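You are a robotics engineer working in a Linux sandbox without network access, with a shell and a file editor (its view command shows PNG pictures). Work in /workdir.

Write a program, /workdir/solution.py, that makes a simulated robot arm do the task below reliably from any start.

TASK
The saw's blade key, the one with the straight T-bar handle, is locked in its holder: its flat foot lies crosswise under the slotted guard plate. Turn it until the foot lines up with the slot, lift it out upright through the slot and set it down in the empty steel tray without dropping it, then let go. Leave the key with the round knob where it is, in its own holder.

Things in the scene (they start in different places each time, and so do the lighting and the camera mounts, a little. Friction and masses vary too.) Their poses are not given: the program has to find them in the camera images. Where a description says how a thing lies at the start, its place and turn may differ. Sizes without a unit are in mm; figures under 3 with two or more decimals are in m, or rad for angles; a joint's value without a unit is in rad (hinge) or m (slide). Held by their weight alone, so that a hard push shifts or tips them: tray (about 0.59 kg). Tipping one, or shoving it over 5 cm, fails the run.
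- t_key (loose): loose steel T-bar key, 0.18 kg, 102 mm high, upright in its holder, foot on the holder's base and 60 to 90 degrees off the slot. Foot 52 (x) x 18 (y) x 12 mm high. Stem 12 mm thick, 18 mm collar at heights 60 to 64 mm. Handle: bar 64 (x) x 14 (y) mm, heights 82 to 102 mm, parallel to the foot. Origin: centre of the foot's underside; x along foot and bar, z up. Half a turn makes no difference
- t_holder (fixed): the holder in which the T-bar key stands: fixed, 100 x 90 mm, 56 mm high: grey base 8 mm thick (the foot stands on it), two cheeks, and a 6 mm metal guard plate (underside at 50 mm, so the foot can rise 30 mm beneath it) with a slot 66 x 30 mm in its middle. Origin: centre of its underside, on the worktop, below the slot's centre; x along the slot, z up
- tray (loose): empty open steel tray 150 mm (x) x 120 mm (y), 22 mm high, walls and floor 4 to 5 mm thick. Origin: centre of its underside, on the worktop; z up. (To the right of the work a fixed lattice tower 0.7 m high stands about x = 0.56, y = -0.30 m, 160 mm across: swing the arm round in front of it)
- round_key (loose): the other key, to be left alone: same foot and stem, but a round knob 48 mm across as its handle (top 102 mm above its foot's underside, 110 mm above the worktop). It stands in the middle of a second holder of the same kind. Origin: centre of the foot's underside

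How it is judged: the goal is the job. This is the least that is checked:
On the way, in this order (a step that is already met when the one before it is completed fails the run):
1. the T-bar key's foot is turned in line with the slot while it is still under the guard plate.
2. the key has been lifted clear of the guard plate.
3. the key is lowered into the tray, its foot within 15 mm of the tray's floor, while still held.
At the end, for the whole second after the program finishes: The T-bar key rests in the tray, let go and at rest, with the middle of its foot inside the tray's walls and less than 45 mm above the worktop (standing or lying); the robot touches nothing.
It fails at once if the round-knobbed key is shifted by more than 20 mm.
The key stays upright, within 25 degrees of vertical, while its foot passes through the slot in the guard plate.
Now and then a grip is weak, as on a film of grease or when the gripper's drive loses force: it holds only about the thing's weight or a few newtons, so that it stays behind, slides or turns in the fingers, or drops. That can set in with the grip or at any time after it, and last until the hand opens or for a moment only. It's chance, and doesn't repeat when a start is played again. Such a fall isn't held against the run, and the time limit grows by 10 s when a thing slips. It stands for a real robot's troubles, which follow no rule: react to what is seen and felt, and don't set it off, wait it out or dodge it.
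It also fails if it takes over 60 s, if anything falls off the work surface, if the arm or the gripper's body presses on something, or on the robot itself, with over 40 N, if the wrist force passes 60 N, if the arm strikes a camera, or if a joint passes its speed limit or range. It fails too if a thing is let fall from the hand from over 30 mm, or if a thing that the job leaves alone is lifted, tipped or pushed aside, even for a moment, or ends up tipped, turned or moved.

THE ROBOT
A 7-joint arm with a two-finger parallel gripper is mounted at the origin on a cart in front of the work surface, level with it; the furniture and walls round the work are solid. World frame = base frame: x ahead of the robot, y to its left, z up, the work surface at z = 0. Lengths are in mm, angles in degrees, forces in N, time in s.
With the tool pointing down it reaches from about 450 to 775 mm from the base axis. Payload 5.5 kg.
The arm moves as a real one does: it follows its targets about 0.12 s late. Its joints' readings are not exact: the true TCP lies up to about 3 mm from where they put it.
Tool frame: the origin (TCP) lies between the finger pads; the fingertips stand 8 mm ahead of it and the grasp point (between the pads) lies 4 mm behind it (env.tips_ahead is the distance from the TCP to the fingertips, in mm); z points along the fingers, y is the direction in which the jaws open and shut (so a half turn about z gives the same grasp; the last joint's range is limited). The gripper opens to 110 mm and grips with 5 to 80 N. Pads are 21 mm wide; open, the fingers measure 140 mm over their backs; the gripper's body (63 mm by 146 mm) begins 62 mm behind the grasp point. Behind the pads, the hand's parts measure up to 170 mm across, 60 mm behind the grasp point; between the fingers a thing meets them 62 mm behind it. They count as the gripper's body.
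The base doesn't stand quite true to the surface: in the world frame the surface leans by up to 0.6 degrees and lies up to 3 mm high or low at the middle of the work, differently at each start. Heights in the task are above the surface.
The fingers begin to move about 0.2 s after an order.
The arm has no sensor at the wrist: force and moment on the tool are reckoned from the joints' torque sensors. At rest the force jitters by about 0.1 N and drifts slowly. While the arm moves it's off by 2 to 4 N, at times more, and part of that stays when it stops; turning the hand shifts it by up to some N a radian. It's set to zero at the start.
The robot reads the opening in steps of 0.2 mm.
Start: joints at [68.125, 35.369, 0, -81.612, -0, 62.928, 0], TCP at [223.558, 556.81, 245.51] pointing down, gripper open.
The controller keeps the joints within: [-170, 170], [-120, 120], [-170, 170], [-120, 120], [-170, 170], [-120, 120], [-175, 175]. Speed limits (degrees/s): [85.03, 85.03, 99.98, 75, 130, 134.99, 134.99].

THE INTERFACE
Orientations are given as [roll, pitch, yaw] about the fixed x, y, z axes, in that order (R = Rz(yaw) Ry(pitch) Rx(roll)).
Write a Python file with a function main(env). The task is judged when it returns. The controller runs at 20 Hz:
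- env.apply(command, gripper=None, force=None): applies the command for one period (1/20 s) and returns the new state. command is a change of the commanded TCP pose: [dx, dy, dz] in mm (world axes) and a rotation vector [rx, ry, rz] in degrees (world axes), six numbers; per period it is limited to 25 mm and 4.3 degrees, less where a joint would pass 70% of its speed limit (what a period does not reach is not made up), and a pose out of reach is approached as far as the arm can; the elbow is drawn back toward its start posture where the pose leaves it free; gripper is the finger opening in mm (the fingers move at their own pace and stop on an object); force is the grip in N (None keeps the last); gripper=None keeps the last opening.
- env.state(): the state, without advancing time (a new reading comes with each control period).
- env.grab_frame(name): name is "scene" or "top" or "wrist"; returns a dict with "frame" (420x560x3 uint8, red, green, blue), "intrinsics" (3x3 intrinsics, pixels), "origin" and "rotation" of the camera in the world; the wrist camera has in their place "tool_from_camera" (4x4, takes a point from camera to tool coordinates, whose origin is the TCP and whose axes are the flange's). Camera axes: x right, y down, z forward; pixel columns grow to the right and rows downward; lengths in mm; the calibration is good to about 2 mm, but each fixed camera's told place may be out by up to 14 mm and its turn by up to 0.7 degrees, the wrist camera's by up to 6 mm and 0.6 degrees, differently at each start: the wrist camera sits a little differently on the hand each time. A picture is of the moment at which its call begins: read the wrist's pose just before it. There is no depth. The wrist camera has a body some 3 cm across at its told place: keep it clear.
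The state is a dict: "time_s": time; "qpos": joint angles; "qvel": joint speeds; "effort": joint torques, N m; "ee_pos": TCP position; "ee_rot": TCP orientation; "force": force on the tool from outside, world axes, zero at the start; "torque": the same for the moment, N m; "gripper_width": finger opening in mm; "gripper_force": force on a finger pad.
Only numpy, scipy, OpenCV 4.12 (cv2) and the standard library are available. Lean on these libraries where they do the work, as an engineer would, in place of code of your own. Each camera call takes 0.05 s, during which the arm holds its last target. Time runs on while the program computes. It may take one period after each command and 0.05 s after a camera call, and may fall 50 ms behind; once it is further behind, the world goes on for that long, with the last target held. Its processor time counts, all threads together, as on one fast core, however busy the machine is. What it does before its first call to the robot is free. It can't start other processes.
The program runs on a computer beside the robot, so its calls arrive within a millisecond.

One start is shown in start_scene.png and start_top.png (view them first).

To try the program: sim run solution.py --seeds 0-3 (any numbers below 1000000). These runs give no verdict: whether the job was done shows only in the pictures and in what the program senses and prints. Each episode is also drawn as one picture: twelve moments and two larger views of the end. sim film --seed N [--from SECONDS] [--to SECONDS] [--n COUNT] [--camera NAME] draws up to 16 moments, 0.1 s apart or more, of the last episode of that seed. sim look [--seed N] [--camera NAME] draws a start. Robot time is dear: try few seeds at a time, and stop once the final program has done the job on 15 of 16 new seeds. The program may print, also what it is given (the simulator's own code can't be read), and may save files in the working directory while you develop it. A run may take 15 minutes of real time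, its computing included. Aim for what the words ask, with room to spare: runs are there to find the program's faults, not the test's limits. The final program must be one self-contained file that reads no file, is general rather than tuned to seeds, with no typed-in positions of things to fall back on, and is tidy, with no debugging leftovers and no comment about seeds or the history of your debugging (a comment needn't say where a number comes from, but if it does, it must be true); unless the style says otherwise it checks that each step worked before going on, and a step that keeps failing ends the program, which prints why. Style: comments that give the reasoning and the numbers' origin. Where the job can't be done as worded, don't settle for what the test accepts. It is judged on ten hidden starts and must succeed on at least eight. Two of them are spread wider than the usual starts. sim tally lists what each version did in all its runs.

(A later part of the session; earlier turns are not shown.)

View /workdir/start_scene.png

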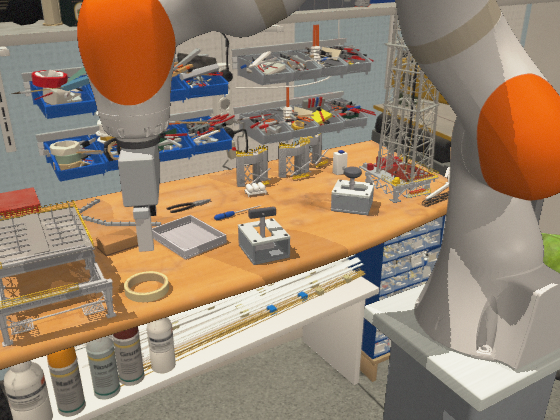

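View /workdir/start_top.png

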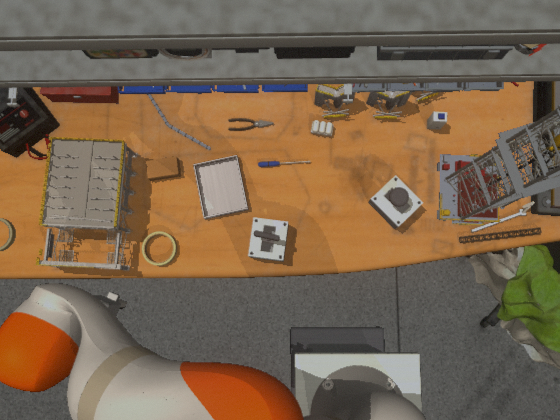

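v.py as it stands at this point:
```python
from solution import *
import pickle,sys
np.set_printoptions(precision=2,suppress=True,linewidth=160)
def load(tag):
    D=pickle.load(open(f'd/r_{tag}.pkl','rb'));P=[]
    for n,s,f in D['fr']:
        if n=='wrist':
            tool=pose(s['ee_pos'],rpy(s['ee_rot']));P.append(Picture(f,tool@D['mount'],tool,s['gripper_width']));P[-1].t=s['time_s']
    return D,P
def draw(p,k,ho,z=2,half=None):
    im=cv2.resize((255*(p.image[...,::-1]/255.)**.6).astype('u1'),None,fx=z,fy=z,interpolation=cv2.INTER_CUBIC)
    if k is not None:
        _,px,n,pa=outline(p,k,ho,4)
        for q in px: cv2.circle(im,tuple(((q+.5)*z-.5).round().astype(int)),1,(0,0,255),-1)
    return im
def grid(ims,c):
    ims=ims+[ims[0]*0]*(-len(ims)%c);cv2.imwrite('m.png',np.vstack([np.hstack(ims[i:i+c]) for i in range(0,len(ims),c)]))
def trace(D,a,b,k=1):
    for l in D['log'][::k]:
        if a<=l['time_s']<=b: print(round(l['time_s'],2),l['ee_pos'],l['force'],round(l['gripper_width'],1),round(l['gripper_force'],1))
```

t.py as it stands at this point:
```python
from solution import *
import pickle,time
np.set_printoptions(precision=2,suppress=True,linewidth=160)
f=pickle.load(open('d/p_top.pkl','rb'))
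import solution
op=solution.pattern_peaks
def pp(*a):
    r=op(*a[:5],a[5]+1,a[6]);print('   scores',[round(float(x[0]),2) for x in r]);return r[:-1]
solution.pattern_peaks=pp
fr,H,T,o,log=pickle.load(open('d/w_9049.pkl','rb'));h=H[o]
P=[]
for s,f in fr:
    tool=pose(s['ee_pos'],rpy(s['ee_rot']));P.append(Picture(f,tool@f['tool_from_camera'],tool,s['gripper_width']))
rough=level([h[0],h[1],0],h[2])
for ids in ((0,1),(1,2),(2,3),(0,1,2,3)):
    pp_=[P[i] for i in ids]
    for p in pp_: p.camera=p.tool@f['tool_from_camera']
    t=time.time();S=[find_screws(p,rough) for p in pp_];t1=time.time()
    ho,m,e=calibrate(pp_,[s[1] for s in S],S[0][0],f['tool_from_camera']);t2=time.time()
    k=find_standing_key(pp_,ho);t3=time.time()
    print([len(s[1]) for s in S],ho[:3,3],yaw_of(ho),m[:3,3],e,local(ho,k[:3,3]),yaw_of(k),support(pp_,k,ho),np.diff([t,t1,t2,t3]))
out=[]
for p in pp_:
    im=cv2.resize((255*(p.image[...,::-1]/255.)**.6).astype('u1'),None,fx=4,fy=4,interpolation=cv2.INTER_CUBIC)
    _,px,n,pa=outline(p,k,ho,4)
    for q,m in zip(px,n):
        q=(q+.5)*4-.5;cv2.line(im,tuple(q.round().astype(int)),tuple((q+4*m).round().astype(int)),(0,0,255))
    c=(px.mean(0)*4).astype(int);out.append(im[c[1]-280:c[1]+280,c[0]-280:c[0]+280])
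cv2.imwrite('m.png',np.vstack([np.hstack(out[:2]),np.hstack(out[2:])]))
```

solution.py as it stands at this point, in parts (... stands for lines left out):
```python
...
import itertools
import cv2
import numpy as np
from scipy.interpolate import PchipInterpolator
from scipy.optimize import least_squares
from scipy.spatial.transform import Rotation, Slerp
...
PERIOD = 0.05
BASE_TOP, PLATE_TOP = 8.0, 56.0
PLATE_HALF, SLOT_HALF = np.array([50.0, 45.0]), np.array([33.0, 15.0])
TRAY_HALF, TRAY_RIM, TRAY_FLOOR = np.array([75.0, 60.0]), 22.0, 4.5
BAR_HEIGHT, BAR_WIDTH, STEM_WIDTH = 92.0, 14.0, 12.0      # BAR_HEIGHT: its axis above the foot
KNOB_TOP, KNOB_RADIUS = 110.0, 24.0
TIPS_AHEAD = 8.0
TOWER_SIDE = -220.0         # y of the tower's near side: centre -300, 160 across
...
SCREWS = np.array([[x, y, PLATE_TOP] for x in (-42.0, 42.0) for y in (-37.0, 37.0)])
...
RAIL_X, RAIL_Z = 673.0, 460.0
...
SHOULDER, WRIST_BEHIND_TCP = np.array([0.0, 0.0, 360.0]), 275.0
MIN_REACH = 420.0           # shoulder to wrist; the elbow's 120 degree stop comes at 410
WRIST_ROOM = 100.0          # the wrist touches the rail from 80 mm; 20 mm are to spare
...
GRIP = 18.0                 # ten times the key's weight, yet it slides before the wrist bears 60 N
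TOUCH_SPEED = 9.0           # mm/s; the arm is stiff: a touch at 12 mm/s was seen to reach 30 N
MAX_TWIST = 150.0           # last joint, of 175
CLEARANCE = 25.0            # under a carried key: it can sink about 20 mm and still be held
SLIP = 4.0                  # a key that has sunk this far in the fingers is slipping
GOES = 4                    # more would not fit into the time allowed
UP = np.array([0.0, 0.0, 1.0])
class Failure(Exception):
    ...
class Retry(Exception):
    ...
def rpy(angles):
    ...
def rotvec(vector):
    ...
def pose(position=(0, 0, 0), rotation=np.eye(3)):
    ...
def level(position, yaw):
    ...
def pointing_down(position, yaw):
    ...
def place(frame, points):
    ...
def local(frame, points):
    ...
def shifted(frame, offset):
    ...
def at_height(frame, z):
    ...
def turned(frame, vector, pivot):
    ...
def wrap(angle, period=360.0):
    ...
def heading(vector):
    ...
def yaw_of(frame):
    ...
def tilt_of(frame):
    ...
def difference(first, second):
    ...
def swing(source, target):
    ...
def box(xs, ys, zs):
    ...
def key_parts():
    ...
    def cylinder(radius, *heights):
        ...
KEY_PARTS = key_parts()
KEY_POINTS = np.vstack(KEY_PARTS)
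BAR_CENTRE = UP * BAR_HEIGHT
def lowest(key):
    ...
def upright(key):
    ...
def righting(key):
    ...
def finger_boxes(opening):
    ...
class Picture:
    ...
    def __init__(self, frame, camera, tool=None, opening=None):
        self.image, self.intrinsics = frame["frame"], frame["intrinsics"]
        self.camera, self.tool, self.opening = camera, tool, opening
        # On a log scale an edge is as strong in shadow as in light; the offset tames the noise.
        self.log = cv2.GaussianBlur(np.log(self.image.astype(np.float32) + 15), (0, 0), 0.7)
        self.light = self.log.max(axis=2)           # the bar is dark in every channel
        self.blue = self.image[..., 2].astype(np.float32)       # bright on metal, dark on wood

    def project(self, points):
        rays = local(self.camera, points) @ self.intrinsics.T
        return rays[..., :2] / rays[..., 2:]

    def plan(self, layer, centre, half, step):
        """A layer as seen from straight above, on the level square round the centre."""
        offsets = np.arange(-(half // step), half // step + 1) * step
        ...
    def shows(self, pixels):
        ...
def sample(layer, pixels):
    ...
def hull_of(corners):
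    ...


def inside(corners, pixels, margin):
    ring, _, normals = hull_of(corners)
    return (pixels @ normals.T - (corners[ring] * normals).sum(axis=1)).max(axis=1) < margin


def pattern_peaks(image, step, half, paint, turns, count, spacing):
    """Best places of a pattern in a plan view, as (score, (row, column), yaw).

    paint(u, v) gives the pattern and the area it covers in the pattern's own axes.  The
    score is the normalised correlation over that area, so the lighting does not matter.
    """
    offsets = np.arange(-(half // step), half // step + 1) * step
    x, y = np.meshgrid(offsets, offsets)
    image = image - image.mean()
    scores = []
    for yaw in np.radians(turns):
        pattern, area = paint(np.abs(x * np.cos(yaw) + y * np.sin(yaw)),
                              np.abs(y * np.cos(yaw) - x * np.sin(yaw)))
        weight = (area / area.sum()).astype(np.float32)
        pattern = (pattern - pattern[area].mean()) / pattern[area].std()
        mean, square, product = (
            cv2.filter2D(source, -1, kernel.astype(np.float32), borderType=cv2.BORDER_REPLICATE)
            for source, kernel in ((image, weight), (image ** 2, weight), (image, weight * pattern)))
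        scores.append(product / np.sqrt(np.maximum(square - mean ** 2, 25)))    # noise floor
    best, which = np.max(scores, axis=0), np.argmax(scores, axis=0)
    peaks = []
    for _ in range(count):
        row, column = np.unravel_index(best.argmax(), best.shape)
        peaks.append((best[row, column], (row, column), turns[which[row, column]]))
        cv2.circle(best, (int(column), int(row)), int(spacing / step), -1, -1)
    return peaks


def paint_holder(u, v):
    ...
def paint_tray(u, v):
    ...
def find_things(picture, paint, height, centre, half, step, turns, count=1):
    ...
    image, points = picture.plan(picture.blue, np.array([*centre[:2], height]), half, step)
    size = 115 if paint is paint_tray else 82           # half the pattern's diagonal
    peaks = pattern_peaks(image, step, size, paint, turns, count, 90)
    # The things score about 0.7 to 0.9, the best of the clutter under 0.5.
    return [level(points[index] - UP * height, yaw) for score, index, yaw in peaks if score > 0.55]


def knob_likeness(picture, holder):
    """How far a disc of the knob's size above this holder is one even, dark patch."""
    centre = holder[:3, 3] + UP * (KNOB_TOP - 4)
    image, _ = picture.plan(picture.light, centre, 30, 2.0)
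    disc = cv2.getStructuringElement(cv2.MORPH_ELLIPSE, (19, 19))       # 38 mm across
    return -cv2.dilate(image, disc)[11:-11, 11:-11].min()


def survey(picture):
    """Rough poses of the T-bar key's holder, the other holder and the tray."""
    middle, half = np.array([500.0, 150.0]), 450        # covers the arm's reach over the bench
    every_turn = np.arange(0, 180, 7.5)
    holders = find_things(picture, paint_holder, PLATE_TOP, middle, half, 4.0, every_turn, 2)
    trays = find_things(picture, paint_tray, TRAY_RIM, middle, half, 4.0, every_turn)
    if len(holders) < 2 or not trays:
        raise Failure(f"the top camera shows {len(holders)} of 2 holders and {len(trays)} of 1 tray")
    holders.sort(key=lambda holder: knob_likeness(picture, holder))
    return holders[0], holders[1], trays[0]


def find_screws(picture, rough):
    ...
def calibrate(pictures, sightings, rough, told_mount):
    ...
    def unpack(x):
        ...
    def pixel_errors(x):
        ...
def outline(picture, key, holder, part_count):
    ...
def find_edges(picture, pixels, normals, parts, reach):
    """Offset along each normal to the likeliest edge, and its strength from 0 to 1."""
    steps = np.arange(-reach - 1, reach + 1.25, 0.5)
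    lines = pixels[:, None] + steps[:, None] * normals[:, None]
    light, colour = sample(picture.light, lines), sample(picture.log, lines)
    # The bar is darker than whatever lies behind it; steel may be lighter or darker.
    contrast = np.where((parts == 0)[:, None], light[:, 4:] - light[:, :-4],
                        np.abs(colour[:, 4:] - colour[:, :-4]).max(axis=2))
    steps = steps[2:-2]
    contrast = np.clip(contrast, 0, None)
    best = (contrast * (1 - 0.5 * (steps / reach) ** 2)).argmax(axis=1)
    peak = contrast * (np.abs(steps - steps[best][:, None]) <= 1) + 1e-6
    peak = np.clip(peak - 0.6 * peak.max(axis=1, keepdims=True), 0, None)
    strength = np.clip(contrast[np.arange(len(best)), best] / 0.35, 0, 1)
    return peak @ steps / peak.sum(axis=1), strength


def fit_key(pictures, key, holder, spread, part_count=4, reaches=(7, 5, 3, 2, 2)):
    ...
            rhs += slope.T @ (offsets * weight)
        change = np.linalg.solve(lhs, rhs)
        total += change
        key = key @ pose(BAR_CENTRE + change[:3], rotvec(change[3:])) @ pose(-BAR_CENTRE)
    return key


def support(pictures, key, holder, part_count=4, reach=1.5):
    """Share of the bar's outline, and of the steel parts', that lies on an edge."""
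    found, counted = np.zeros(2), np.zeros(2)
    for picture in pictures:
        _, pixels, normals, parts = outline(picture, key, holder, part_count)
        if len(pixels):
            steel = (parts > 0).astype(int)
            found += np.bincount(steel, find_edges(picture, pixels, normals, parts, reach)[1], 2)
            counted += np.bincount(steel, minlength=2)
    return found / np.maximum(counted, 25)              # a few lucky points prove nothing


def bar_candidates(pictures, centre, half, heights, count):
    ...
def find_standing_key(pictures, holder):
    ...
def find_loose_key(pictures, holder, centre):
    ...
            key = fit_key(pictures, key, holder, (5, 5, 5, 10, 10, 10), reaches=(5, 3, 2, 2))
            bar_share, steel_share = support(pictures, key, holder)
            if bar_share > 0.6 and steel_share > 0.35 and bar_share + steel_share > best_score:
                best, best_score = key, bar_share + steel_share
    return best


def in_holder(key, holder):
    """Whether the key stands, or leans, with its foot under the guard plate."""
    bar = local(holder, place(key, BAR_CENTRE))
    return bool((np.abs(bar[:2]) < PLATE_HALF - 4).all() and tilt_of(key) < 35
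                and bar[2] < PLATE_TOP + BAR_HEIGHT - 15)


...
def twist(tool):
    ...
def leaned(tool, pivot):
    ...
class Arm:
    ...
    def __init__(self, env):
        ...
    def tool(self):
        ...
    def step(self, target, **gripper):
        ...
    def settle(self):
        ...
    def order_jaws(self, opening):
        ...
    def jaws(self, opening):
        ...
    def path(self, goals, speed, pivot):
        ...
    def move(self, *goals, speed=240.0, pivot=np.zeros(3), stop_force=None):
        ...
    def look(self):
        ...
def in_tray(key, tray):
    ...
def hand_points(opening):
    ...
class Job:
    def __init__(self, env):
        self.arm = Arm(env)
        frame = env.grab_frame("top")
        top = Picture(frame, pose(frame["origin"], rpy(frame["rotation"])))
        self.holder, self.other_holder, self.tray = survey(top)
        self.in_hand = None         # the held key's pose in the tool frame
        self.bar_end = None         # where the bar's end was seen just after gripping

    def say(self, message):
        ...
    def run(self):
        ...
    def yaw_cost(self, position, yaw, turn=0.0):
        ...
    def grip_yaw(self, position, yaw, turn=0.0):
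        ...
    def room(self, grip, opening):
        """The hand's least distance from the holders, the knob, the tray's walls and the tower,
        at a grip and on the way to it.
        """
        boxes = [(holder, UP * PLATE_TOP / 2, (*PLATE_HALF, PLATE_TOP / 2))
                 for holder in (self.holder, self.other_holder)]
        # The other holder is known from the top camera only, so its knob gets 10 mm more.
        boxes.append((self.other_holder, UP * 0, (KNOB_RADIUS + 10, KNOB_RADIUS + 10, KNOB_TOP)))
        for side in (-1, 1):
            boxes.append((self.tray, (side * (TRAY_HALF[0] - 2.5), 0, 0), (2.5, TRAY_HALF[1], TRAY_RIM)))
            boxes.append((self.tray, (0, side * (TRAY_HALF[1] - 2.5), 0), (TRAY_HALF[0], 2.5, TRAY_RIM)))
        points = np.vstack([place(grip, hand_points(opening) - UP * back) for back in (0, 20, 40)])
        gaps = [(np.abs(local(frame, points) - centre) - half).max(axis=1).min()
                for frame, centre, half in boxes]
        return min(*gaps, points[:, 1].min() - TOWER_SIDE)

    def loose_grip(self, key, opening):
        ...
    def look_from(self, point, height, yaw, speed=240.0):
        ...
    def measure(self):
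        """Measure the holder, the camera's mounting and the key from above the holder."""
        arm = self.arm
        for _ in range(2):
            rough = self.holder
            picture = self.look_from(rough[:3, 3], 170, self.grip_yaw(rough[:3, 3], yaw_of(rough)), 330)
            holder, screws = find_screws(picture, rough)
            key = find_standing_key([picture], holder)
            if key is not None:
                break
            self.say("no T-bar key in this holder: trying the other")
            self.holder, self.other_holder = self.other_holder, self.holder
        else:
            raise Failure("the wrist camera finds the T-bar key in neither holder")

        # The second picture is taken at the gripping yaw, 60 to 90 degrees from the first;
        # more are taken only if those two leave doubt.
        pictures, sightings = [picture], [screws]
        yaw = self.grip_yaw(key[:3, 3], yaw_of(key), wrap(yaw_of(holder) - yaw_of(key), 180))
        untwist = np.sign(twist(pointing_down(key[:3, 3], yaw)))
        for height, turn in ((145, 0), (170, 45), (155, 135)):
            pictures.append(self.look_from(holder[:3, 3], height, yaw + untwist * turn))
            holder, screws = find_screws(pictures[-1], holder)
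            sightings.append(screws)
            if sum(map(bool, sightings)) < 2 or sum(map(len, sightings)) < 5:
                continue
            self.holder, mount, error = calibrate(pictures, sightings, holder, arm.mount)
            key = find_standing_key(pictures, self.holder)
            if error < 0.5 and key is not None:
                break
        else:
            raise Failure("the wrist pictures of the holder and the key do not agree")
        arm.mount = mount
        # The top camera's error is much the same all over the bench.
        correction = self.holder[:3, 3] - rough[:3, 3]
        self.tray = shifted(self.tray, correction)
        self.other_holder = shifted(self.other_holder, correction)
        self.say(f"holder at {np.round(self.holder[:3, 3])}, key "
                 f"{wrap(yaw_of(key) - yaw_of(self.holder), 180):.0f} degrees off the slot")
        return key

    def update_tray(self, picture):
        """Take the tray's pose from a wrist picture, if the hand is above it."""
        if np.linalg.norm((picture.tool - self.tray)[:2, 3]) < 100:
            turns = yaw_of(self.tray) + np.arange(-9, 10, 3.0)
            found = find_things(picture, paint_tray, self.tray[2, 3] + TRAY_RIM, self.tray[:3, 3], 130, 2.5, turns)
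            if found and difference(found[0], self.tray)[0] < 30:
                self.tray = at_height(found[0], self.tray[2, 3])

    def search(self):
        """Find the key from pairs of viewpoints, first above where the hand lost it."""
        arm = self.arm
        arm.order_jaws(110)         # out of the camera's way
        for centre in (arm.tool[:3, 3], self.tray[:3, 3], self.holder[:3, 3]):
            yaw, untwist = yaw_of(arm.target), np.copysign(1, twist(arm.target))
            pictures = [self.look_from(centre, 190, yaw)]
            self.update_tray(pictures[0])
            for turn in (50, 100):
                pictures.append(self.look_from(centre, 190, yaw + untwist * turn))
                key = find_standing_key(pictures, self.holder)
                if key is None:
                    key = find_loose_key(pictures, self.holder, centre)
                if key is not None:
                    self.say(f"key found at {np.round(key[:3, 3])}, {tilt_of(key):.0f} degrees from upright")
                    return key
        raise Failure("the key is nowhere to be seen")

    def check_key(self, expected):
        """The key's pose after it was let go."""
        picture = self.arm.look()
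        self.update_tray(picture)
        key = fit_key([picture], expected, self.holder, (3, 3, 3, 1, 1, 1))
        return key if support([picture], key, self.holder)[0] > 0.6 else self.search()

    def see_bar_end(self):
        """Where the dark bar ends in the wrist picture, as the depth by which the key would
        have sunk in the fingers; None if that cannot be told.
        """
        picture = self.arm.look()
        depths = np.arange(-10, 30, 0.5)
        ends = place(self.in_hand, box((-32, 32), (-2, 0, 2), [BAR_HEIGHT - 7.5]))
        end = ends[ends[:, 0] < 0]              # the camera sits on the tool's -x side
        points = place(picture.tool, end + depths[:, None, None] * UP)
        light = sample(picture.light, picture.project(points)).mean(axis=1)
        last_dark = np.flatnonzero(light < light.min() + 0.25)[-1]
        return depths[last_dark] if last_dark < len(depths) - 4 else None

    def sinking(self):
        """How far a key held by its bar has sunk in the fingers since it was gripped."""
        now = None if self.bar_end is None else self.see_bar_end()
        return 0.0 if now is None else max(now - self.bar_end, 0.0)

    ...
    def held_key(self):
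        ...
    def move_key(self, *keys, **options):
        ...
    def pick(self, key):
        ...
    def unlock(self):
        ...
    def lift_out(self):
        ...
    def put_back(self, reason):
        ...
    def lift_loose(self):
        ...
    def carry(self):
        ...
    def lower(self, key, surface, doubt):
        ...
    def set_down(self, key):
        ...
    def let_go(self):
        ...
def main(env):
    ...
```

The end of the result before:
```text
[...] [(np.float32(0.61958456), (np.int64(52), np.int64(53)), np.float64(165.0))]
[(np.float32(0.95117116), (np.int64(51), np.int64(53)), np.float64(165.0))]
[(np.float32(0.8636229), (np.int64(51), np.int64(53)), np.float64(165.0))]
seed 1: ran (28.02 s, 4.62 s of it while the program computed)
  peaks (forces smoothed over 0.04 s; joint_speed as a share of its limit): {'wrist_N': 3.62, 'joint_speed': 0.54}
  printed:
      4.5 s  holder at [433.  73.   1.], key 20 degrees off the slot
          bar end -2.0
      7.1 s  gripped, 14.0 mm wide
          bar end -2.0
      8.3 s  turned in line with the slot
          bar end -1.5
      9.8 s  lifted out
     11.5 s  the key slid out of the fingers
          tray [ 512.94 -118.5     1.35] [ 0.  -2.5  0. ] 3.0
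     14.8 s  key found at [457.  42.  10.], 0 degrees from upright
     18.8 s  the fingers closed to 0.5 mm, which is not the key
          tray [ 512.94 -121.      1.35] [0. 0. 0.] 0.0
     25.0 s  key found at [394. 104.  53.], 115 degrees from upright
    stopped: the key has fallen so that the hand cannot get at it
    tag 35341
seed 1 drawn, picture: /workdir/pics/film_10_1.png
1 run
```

```bash
cd /workdir; python3 - <<'E'
from v import *
D,P=load('35341_drop')
print([round(p.t,1) for p in P])
grid([draw(p,None,D['holder'],1) for i,p in enumerate(P) if i in(0,1,4,5,6,7,8,9,10)],3)
E
```

View /workdir/m.png

```text
[3.6, 4.5, 7.1, 8.3, 9.8, 13.6, 14.8, 21.0, 22.3, 25.0]
```

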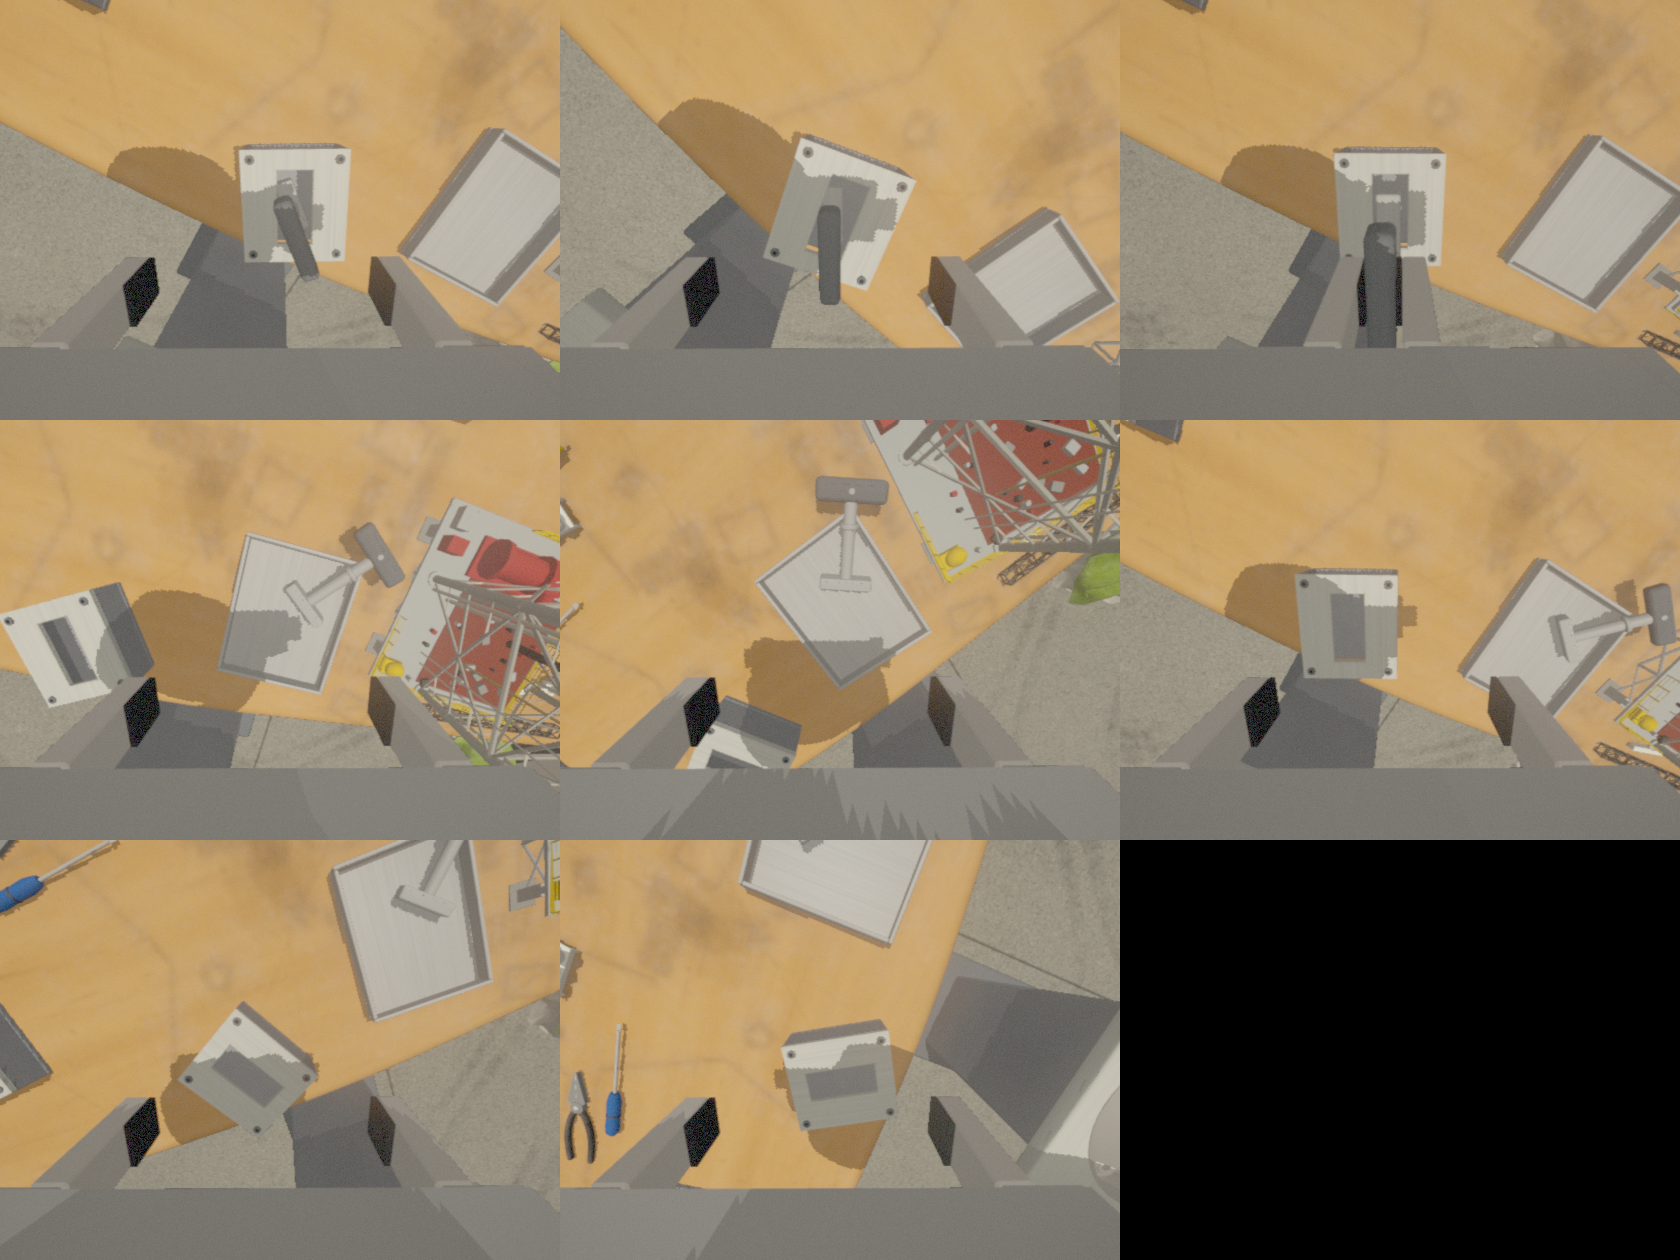

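```bash
cd /workdir; python3 - <<'E'
from v import *
import time
D,P=load('35341_drop');ho=D['holder']
pp=P[5:7];t=time.time();k=find_loose_key(pp,ho,pp[0].tool[:3,3]);print(time.time()-t,k,[support([p],k,ho) for p in pp])
o=[]
for p in pp:
    c=(p.project(place(k,UP*55))*6).astype(int)
    for kk in(None,k): o.append(np.pad(draw(p,kk,ho,6),((400,400),(400,400),(0,0)))[c[1]:c[1]+800,c[0]+100:c[0]+800])
grid(o,2)
k=find_standing_key(pp,ho);print([support([p],k,ho) for p in pp])
k=find_loose_key(P[7:],ho,P[7].tool[:3,3]);print([support([p],k,ho) for p in P[7:]])
E
```

View /workdir/m.png

```text
2.526345729827881 [[  0.89  -0.16   0.44 460.52]
 [  0.46   0.15  -0.88  75.63]
 [  0.07   0.98   0.2  101.36]
 [  0.     0.     0.     1.  ]] [array([0.83, 0.46]), array([0.02, 0.  ])]
[array([0.72, 0.38]), array([0.  , 0.43])]
[array([0.02, 0.17]), array([0.8 , 0.42]), array([0.86, 0.46])]
```

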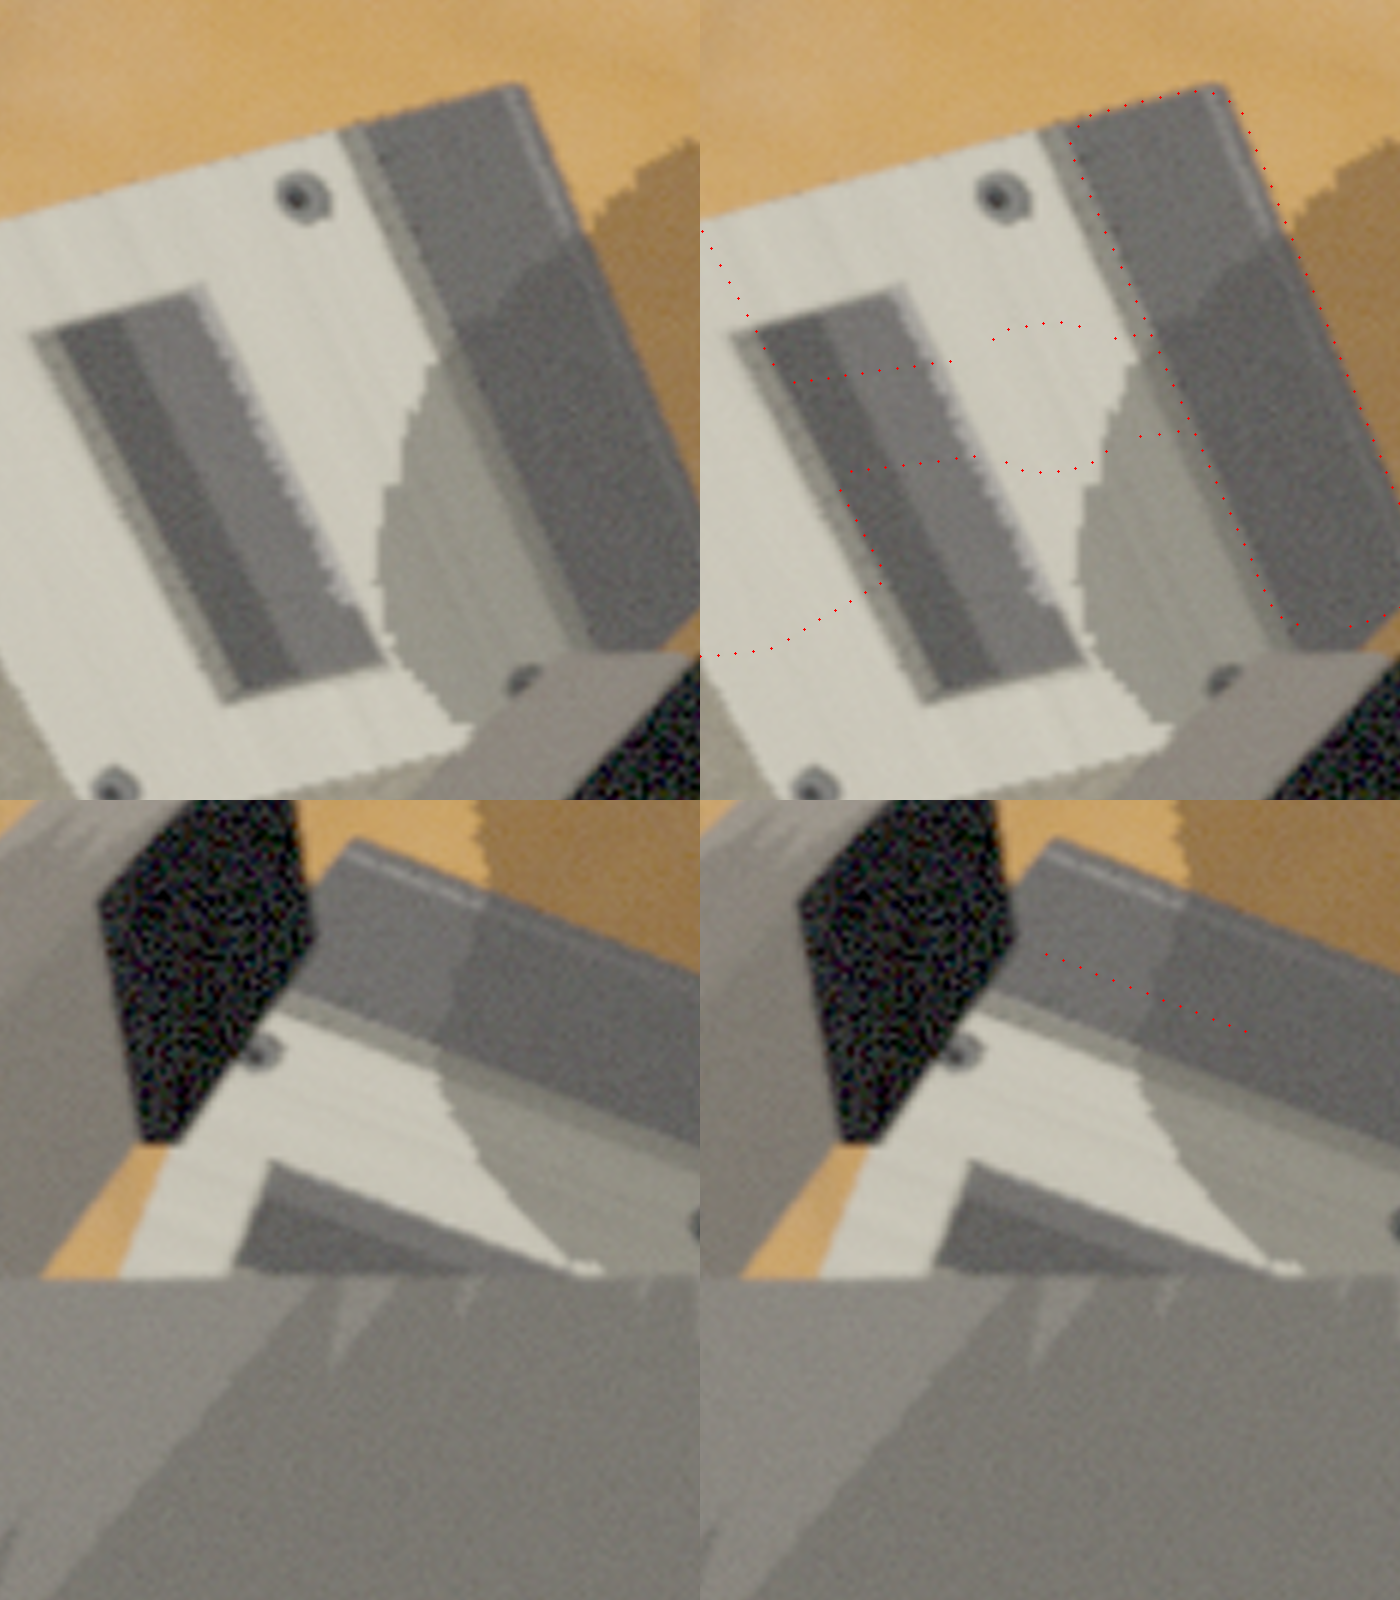

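```bash
cd /workdir; python3 - <<'E'
s=open('solution.py').read()
a=s.index('def support(');b=s.index('def in_holder')
s=s[:a]+'''def support(picture, key, holder, part_count=4, reach=1.5):
    """Share of the bar's outline, and of the steel parts', that lies on an edge."""
    _, pixels, normals, parts = outline(picture, key, holder, part_count)
    if not len(pixels):
        return np.zeros(2)
    steel = (parts > 0).astype(int)
    found = np.bincount(steel, find_edges(picture, pixels, normals, parts, reach)[1], 2)
    return found / np.maximum(np.bincount(steel, minlength=2), 30)  # a few points prove nothing


def bar_support(pictures, key, holder):
    """The bar's support in the two best pictures: slots and shadows pass for it in one only."""
    return sorted(support(picture, key, holder, 1)[0] for picture in pictures)[-2:][0]


def bar_candidates(pictures, centre, half, heights):
    """Upright keys, likeliest first, where every picture shows a dark bar at the same place."""
    step = 2.5
    offsets = np.arange(-16, 17) * step
    x, y = np.meshgrid(offsets, offsets)
    yaws, kernels = np.arange(0, 180, 15.0), []
    for yaw in np.radians(yaws):
        u, v = np.abs(x * np.cos(yaw) + y * np.sin(yaw)), y * np.cos(yaw) - x * np.sin(yaw)
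        core = (u < 29) & (np.abs(v) < 6)
        # The bar must be darker than each side and than its ends, unlike a long dark edge.
        rims = [(u < 30) & (np.abs(v - 14) < 3), (u < 30) & (np.abs(v + 14) < 3),
                (np.abs(u - 38) < 3) & (np.abs(v) < 7)]
        kernels.append([(rim / rim.sum() - core / core.sum()).astype(np.float32) for rim in rims])
    peaks = []
    for height in heights:
        plans = [picture.plan(picture.light, np.array([*centre[:2], height]), half, step)
                 for picture in pictures]
        image, points = np.max([plan for plan, _ in plans], axis=0), plans[0][1]
        scores = np.array([np.min([cv2.filter2D(image, -1, kernel) for kernel in group], axis=0)
                           for group in kernels])
        best = scores.max(axis=0)
        for row, column in np.argwhere((best == cv2.dilate(best, np.ones((11, 11)))) & (best > 0.1)):
            key = level(points[row, column] - BAR_CENTRE, yaws[scores[:, row, column].argmax()])
            peaks.append((best[row, column], key))
    keys = []
    for _, key in sorted(peaks, key=lambda peak: -peak[0]):
        bar = place(key, [BAR_CENTRE])
        if all(np.linalg.norm(key[:3, 3] - other[:3, 3]) > 25 for other in keys) \\
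                and all(picture.shows(picture.project(bar))[0] for picture in pictures):
            keys.append(key)
            yield key


def find_standing_key(pictures, holder):
    """The T-bar key standing in this holder, or None."""
    height = holder[2, 3] + BASE_TOP + BAR_HEIGHT
    for key in itertools.islice(bar_candidates(pictures, holder[:3, 3], 80, [height]), 3):
        key = fit_key(pictures, key, holder, (10, 10, 0.5, 0.01, 0.01, 10), part_count=1)
        if bar_support(pictures, key, holder) > 0.6 and in_holder(key, holder):
            return key
    return None


def find_loose_key(pictures, holders, centre):
    """The T-bar key in any attitude near the centre, or None.

    The bar is fitted first.  That leaves the key's roll about the bar: of those in which
    the key rests on something, the one that the steel parts' edges bear out best.
    """
    holder, other = holders
    bench = holder[2, 3]

    def possible(bar):
        """Neither inside a holder, whose slot and cheeks are dark too, nor on the knob."""
        for frame in holders:
            *offset, height = np.abs(local(frame, bar))
            if (offset < PLATE_HALF + 2).all() and height < PLATE_TOP:
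                return False
        return np.linalg.norm(local(other, bar) - UP * (KNOB_TOP - 10)) > KNOB_RADIUS + 5

    def rests(key):
        by_holder = any(np.linalg.norm((key - frame)[:2, 3]) < 130 for frame in holders)
        return -10 < lowest(key) - bench < (PLATE_TOP if by_holder else TRAY_RIM) + 10

    def score(key, reach):
        return np.mean([support(picture, key, holder, reach=reach) for picture in pictures], axis=0)

    heights = bench + np.arange(8, PLATE_TOP + BAR_HEIGHT + 8, 14)
    bars = (bar for bar in bar_candidates(pictures, centre, 200, heights) if possible(place(bar, BAR_CENTRE)))
    best, best_score = None, 0
    for bar in itertools.islice(bars, 8):
        bar = fit_key(pictures, bar, holder, (10, 10, 10, 20, 15, 10), part_count=1)
        pivot = place(bar, BAR_CENTRE)
        if bar_support(pictures, bar, holder) < 0.5 or not possible(pivot):
            continue
        rolls = filter(rests, (turned(bar, bar[:3, 0] * roll, pivot) for roll in range(0, 360, 10)))
        for key in sorted(rolls, key=lambda key: -score(key, 3)[1])[:3]:
            key = fit_key(pictures, key, holder, LOOSE, reaches=(5, 3, 2, 2))
            shares = score(key, 1.5)
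            if bar_support(pictures, key, holder) > 0.6 and shares[1] > 0.35 and shares.sum() > best_score:
                best, best_score = key, shares.sum()
        if best_score > 1.6:        # of 2: nothing but the key does as well
            break
    return best


'''+s[b:]
s=s.replace("GOES = 4 ","LOOSE = (5, 5, 5, 10, 10, 10)       # how far a first guess of a fallen key's pose may be out\nGOES = 4 ")
open('solution.py','w').write(s)
E
python3 - <<'E'
from v import *
import time
D,P=load('35341_drop');ho=D['holder'];hs=(ho,D['other_holder'])
pp=P[5:7];t=time.time()
for c in itertools.islice(bar_candidates(pp,pp[0].tool[:3,3],200,np.arange(8,156,14)),8): print(place(c,BAR_CENTRE),yaw_of(c))
print(time.time()-t);t=time.time()
k=find_loose_key(pp,hs,pp[0].tool[:3,3]);print(time.time()-t,k,[support(p,k,ho) for p in pp])
o=[]
for p in pp:
    c=(p.project(place(k,UP*55))*5).astype(int)
    for kk in(None,k): o.append(np.pad(draw(p,kk,ho,5),((400,400),(400,400),(0,0)))[c[1]+50:c[1]+750,c[0]+50:c[0]+750])
grid(o,2)
print(find_standing_key(pp,ho),find_standing_key(P[7:9],ho),find_loose_key(P[8:],hs,P[7].tool[:3,3]))
E
```

View /workdir/m.png

```text
[495.44  -2.5  106.  ] 29.999999999999996
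[490.44  17.5   78.  ] 45.0
[512.94 -12.5  134.  ] 45.0
[ 592.94 -180.     64.  ] 59.99999999999999
[477.94  32.5   50.  ] 29.999999999999996
[472.94  50.    22.  ] 45.0
[ 595.44 -185.     36.  ] 59.99999999999999
[ 465.44 -300.     50.  ] 105.00000000000001
3.1109273433685303
3.439220666885376 [[   0.59   -0.2     0.78  527.99]
 [   0.8     0.05   -0.6  -130.97]
 [   0.08    0.98    0.19   15.94]
 [   0.      0.      0.      1.  ]] [array([0.81, 0.51]), array([0.83, 0.49])]
None None None
```

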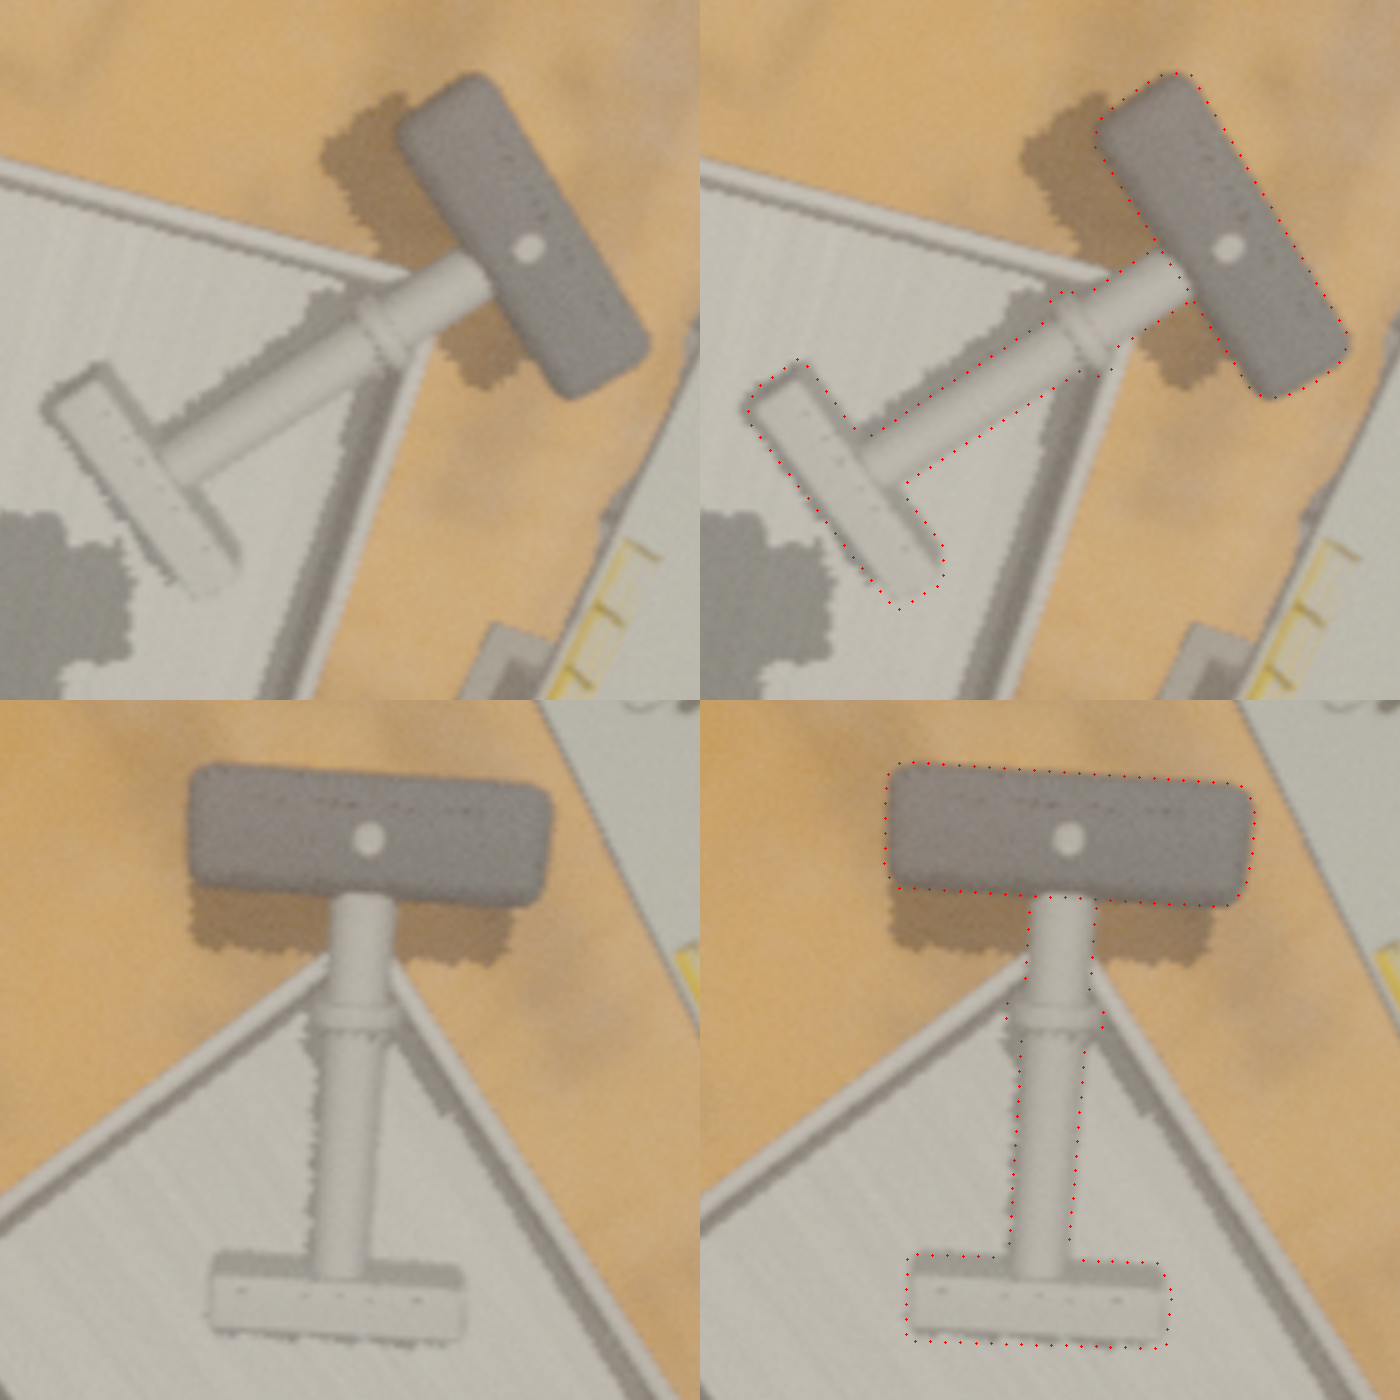

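```bash
cd /workdir; python3 - <<'E'
s=open('solution.py').read()
def rep(a,b):
    global s
    assert s.count(a)==1,(s.count(a),a)
    s=s.replace(a,b)
def between(a,b,new):
    global s
    i=s.index(a);j=s.index(b,i);s=s[:i]+new+s[j:]
between('        self.light = self.log.max','\n    def project','''        # The bar is dark and grey.  Colour counts as light, or a sunlit bar would look like
        # wood in shadow.
        red, green, blue = cv2.split(self.log)
        most, least = np.maximum(np.maximum(red, green), blue), np.minimum(np.minimum(red, green), blue)
        self.light = most + 0.4 * (most - least)
        self.blue = blue                    # high on the white guard plates, low on the orange wood
        self.steel = blue - red             # high on grey things, in light and shadow alike
''')
between('def pattern_peaks','def knob_likeness','''def find_pattern(picture, layer, paint, centre, half, step, turns, count=1):
    """The best matches of a level pattern near the centre and at its height, as (score, pose
    on the bench).

    paint(u, v) gives the pattern and the area it covers, from the distances to its two
    axes.  The score is the normalised correlation, so the lighting does not matter.
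    """
    image, points = picture.plan(layer, centre, half, step)
    image -= image.mean()
    offsets = np.arange(-(115 // step), 115 // step + 1) * step     # holds the largest pattern
    x, y = np.meshgrid(offsets, offsets)
    scores = []
    for yaw in np.radians(turns):
        pattern, area = paint(np.abs(x * np.cos(yaw) + y * np.sin(yaw)),
                              np.abs(y * np.cos(yaw) - x * np.sin(yaw)))
        weight = area / area.sum()
        pattern = (pattern - pattern[area].mean()) / pattern[area].std()
        mean, square, product = (
            cv2.filter2D(source, -1, kernel.astype(np.float32), borderType=cv2.BORDER_REPLICATE)
            for source, kernel in ((image, weight), (image ** 2, weight), (image, weight * pattern)))
        scores.append(product / np.sqrt(np.maximum(square - mean ** 2, 0.05 ** 2)))     # noise floor
    best, which = np.max(scores, axis=0), np.argmax(scores, axis=0)
    matches = []
    for _ in range(count):
        row, column = np.unravel_index(best.argmax(), best.shape)
        matches.append((best[row, column], points[row, column], turns[which[row, column]]))
        cv2.circle(best, (int(column), int(row)), int(90 / step), -1, -1)       # a holder's width
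    return matches


def find_holders(picture, centre, half, step, turns):
    def paint(u, v):
        """A bright plate with a dark slot, key and screws, on darker wood."""
        plate = (u < PLATE_HALF[0]) & (v < PLATE_HALF[1])
        dark = ((u < SLOT_HALF[0]) & (v < SLOT_HALF[1])) | (np.hypot(u, v) < 22)
        dark |= np.hypot(u - SCREWS[-1, 0], v - SCREWS[-1, 1]) < 4
        return 1.0 * (plate & ~dark), (u < PLATE_HALF[0] + 10) & (v < PLATE_HALF[1] + 10)

    matches = find_pattern(picture, picture.blue, paint, centre + UP * PLATE_TOP, half, step, turns, 2)
    # In top pictures holders scored 0.75 to 0.9, and nothing else over 0.5.
    return [level(point - UP * PLATE_TOP, yaw) for score, point, yaw in matches if score > 0.52]


def find_tray(picture, centre, half, step, turns):
    def paint(u, v):
        """A grey rectangle on orange wood."""
        return (1.0 * ((u < TRAY_HALF[0]) & (v < TRAY_HALF[1])),
                (u < TRAY_HALF[0] + 12) & (v < TRAY_HALF[1] + 12))

    (score, point, yaw), = find_pattern(picture, picture.steel, paint, centre + UP * TRAY_RIM,
                                        half, step, turns)
    # In top pictures the tray scored about 0.9, and nothing else over 0.67.
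    return level(point - UP * TRAY_RIM, yaw) if score > 0.68 else None


''')
rep('''near the centre and at its height, as (score, pose
    on the bench).
''','''at the centre's height, as (score, point, yaw).
''')
between('    middle, half = np.array([500.0','    holders.sort','''    region = np.array([500.0, 150.0, 0.0]), 450, 4.0, np.arange(0, 180, 7.5)     # the bench in reach
    holders, tray = find_holders(picture, *region), find_tray(picture, *region)
    if len(holders) < 2 or tray is None:
        raise Failure("the top camera does not show both holders and the tray")
''')
rep("holders[1], trays[0]","holders[1], tray")
between('    step = 2.5\n    offsets = np.arange(-16','    keys = []','''    step, yaws, peaks = 2.5, np.arange(0, 180, 15.0), []
    for height in heights:
        plans = [picture.plan(picture.light, np.array([*centre[:2], height]), half, step)
                 for picture in pictures]
        image, points = np.max([plan for plan, _ in plans], axis=0), plans[0][1]
        scores = []
        for yaw in yaws:
            # With the bar turned to lie along the rows, box filters do: it is 23 by 5 cells.
            turn = cv2.getRotationMatrix2D((len(image) // 2,) * 2, yaw, 1)
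            along = cv2.warpAffine(image, turn, image.shape, borderMode=cv2.BORDER_REPLICATE)
            side, end = cv2.blur(along, (23, 3)), cv2.blur(along, (3, 5))
            # It must be darker than both sides and both ends, unlike a long dark edge.
            around = np.min([np.roll(side, 6, 0), np.roll(side, -6, 0),
                             np.roll(end, 16, 1), np.roll(end, -16, 1)], axis=0)
            scores.append(cv2.warpAffine(around - cv2.blur(along, (23, 5)), turn, image.shape,
                                         flags=cv2.WARP_INVERSE_MAP | cv2.INTER_LINEAR))
        best, which = np.max(scores, axis=0), np.argmax(scores, axis=0)
        for row, column in np.argwhere((best == cv2.dilate(best, np.ones((11, 11)))) & (best > 0.1)):
            peaks.append((best[row, column], level(points[row, column] - BAR_CENTRE, yaws[which[row, column]])))
''')
rep("holder[:3, 3], 80, [height]","holder[:3, 3], 100, [height]")
rep("centre, 200, heights","centre, 230, heights")
rep("np.clip(contrast[np.arange(len(best)), best] / 0.35, 0, 1)","np.clip(contrast[np.arange(len(best)), best] / np.where(parts == 0, 0.35, 0.25), 0, 1)")
between('    def update_tray','    def see_bar_end','''    def update_tray(self, picture):
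        """Take the tray's pose from a wrist picture, if the hand is above it."""
        if np.linalg.norm((picture.tool - self.tray)[:2, 3]) < 100:
            tray = find_tray(picture, self.tray[:3, 3], 130, 2.5, yaw_of(self.tray) + np.arange(-9, 10, 3))
            if tray is not None and difference(tray, self.tray)[0] < 30:
                self.tray = tray

    def search(self):
        """Find the key again, starting above where the hand lost it."""
        arm = self.arm
        arm.order_jaws(110)         # out of the camera's way
        lost = arm.tool[:3, 3]
        # The hand hides part of the view, so the second try is with the hand turned.
        for centre, turn in ((lost, 0), (lost, 120), (self.tray[:3, 3], 0), (self.holder[:3, 3], 0)):
            yaw = yaw_of(arm.target) + np.copysign(turn, twist(arm.target))
            pictures = [self.look_from(centre, 200, yaw)]
            self.update_tray(pictures[0])
            # A second picture from 70 mm aside gives depth; it is taken towards the open bench.
            here = arm.target[:3, 3]
            aside = [-50 if here[0] > 500 else 50, 50 if here[1] < 150 else -50, 0]
            pictures.append(self.look_from(here + aside, 200, yaw))
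            key = find_standing_key(pictures, self.holder)
            if key is None:
                key = find_loose_key(pictures, (self.holder, self.other_holder), centre)
            if key is None:
                continue
            # A closer picture from above the key has to bear it out, and sharpens its pose.
            bar = place(key, BAR_CENTRE)
            pictures.append(self.look_from(place(key, UP * 60), max(bar[2] + 45, 145), yaw))
            if in_holder(key, self.holder):
                key = fit_key(pictures, key, self.holder, (5, 5, 2, 0.01, 0.01, 5), part_count=1)
            else:
                key = fit_key(pictures, key, self.holder, LOOSE, reaches=(5, 3, 2))
            if support(pictures[-1], key, self.holder)[0] > 0.55:
                self.say(f"key found at {np.round(key[:3, 3])}, {tilt_of(key):.0f} degrees from upright")
                return key
        raise Failure("the key is nowhere to be seen")

    def check_key(self, expected):
        """The key's pose after it was let go."""
        picture = self.arm.look()
        self.update_tray(picture)
        key = fit_key([picture], expected, self.holder, (3, 3, 3, 1, 1, 1))
        return key if support(picture, key, self.holder)[0] > 0.6 else self.search()

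''')
between("        # The second picture is taken at the gripping yaw","            pictures.append(self.look_from(holder",'''        # The second picture is taken at the gripping yaw, unless that is too near the first
        # to show the mounting error; more are taken only if those two leave doubt.
        pictures, sightings = [picture], [screws]
        yaw = self.grip_yaw(key[:3, 3], yaw_of(key), wrap(yaw_of(holder) - yaw_of(key), 180))
        if abs(wrap(yaw - yaw_of(arm.target))) < 35:
            yaw = yaw_of(arm.target) + np.copysign(45, twist(arm.target))
        untwist = np.copysign(1, twist(pointing_down(key[:3, 3], yaw)))
        for height, turn in ((145, 0), (170, 45), (155, 135)):
''')
open('solution.py','w').write(s)
E
cat > t3.py <<'E'
from v import *
import time,glob
import solution
for n in sorted(glob.glob('d/r_*.pkl')):
    D,P=load(n[4:-4]);f=D['fr'][0][2]
    T=Picture(f,pose(f['origin'],rpy(f['rotation'])));t=time.time();r=survey(T)
    print(n,[np.r_[x[:2,3],yaw_of(x)] for x in r],[round(float(knob_likeness(T,h)),2) for h in r[:2]],round(time.time()-t,2))
    if len(P)>1:
        ho=D['holder'];k=find_standing_key(P[:2],ho);print('   ',[len(find_screws(p,ho)[1]) for p in P[:2]],local(ho,k[:3,3]),[support(p,k,ho,1)[0].round(2) for p in P[:2]],find_standing_key(P[:1],ho) is not None)
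D,P=load('35341_drop');ho=D['holder'];hs=(ho,D['other_holder'])
pp=P[5:7];t=time.time()
for c in itertools.islice(bar_candidates(pp,pp[0].tool[:3,3],230,np.arange(8,156,14)),8): print(place(c,BAR_CENTRE),yaw_of(c))
print(time.time()-t);t=time.time()
k=find_loose_key(pp,hs,pp[0].tool[:3,3]);print(time.time()-t,k,[support(p,k,ho) for p in pp])
print(find_standing_key(pp,ho),find_standing_key(P[7:9],ho),find_loose_key(P[8:],hs,P[7].tool[:3,3]))
# round holder: must not pass for the T key
fr,H,T,o,log=pickle.load(open('d/w_9049.pkl','rb'));s,f=fr[-1];tool=pose(s['ee_pos'],rpy(s['ee_rot']));p=Picture(f,tool@f['tool_from_camera'],tool,110)
h=H[1-o];ho,sc=find_screws(p,level([h[0],h[1],0],h[2]));print(len(sc),find_standing_key([p],ho))
E
python3 t3.py
```

```text
d/r_15175.pkl [array([592.,  22., 150.]), array([452., 150., 135.]), array([512., 306., 165.])] [-5.09, -4.61] 1.31
    [4, 4] [-1.25  0.49  8.51] [np.float64(0.97), np.float64(0.92)] True
d/r_19049.pkl [array([508. , 362. , 172.5]), array([ 520., -102.,  165.]), array([440., 210.,  15.])] [-5.22, -4.73] 1.21
d/r_34651.pkl [array([452., 366., 150.]), array([564., 174.,  30.]), array([472. ,  26. , 157.5])] [-5.23, -4.64] 1.41
    [3, 3] [2.43 1.5  8.09] [np.float64(0.95), np.float64(0.92)] True
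d/r_35341.pkl [array([420.,  90.,  30.]), array([524. , 362. ,   7.5]), array([500., -98.,   0.])] [-5.21, -4.63] 1.25
d/r_35341_drop.pkl [array([420.,  90.,  30.]), array([524. , 362. ,   7.5]), array([500., -98.,   0.])] [-5.21, -4.63] 1.33
    [4, 4] [-8.8   0.79  8.08] [np.float64(0.84), np.float64(0.93)] True
d/r_35928.pkl [array([560., -14., 150.]), array([516. , 142. , 172.5]), array([536., 282.,   0.])] [-5.25, -4.68] 1.28
[495.44   0.   106.  ] 45.0
[ 457.94 -320.     36.  ] 75.0
[482.94  12.5   78.  ] 45.0
[510.44 -12.5  134.  ] 45.0
[ 597.94 -177.5    50.  ] 59.99999999999999
[ 470.44 -302.5    64.  ] 75.0
[ 597.94 -187.5    22.  ] 59.99999999999999
[ 597.94 -170.     78.  ] 45.0
0.2698514461517334
0.5957217216491699 [[   0.59   -0.2     0.78  528.17]
 [   0.8     0.06   -0.6  -130.96]
 [   0.08    0.98    0.2    14.95]
 [   0.      0.      0.      1.  ]] [array([0.93, 0.67]), array([0.95, 0.65])]
None None None
4 None
```

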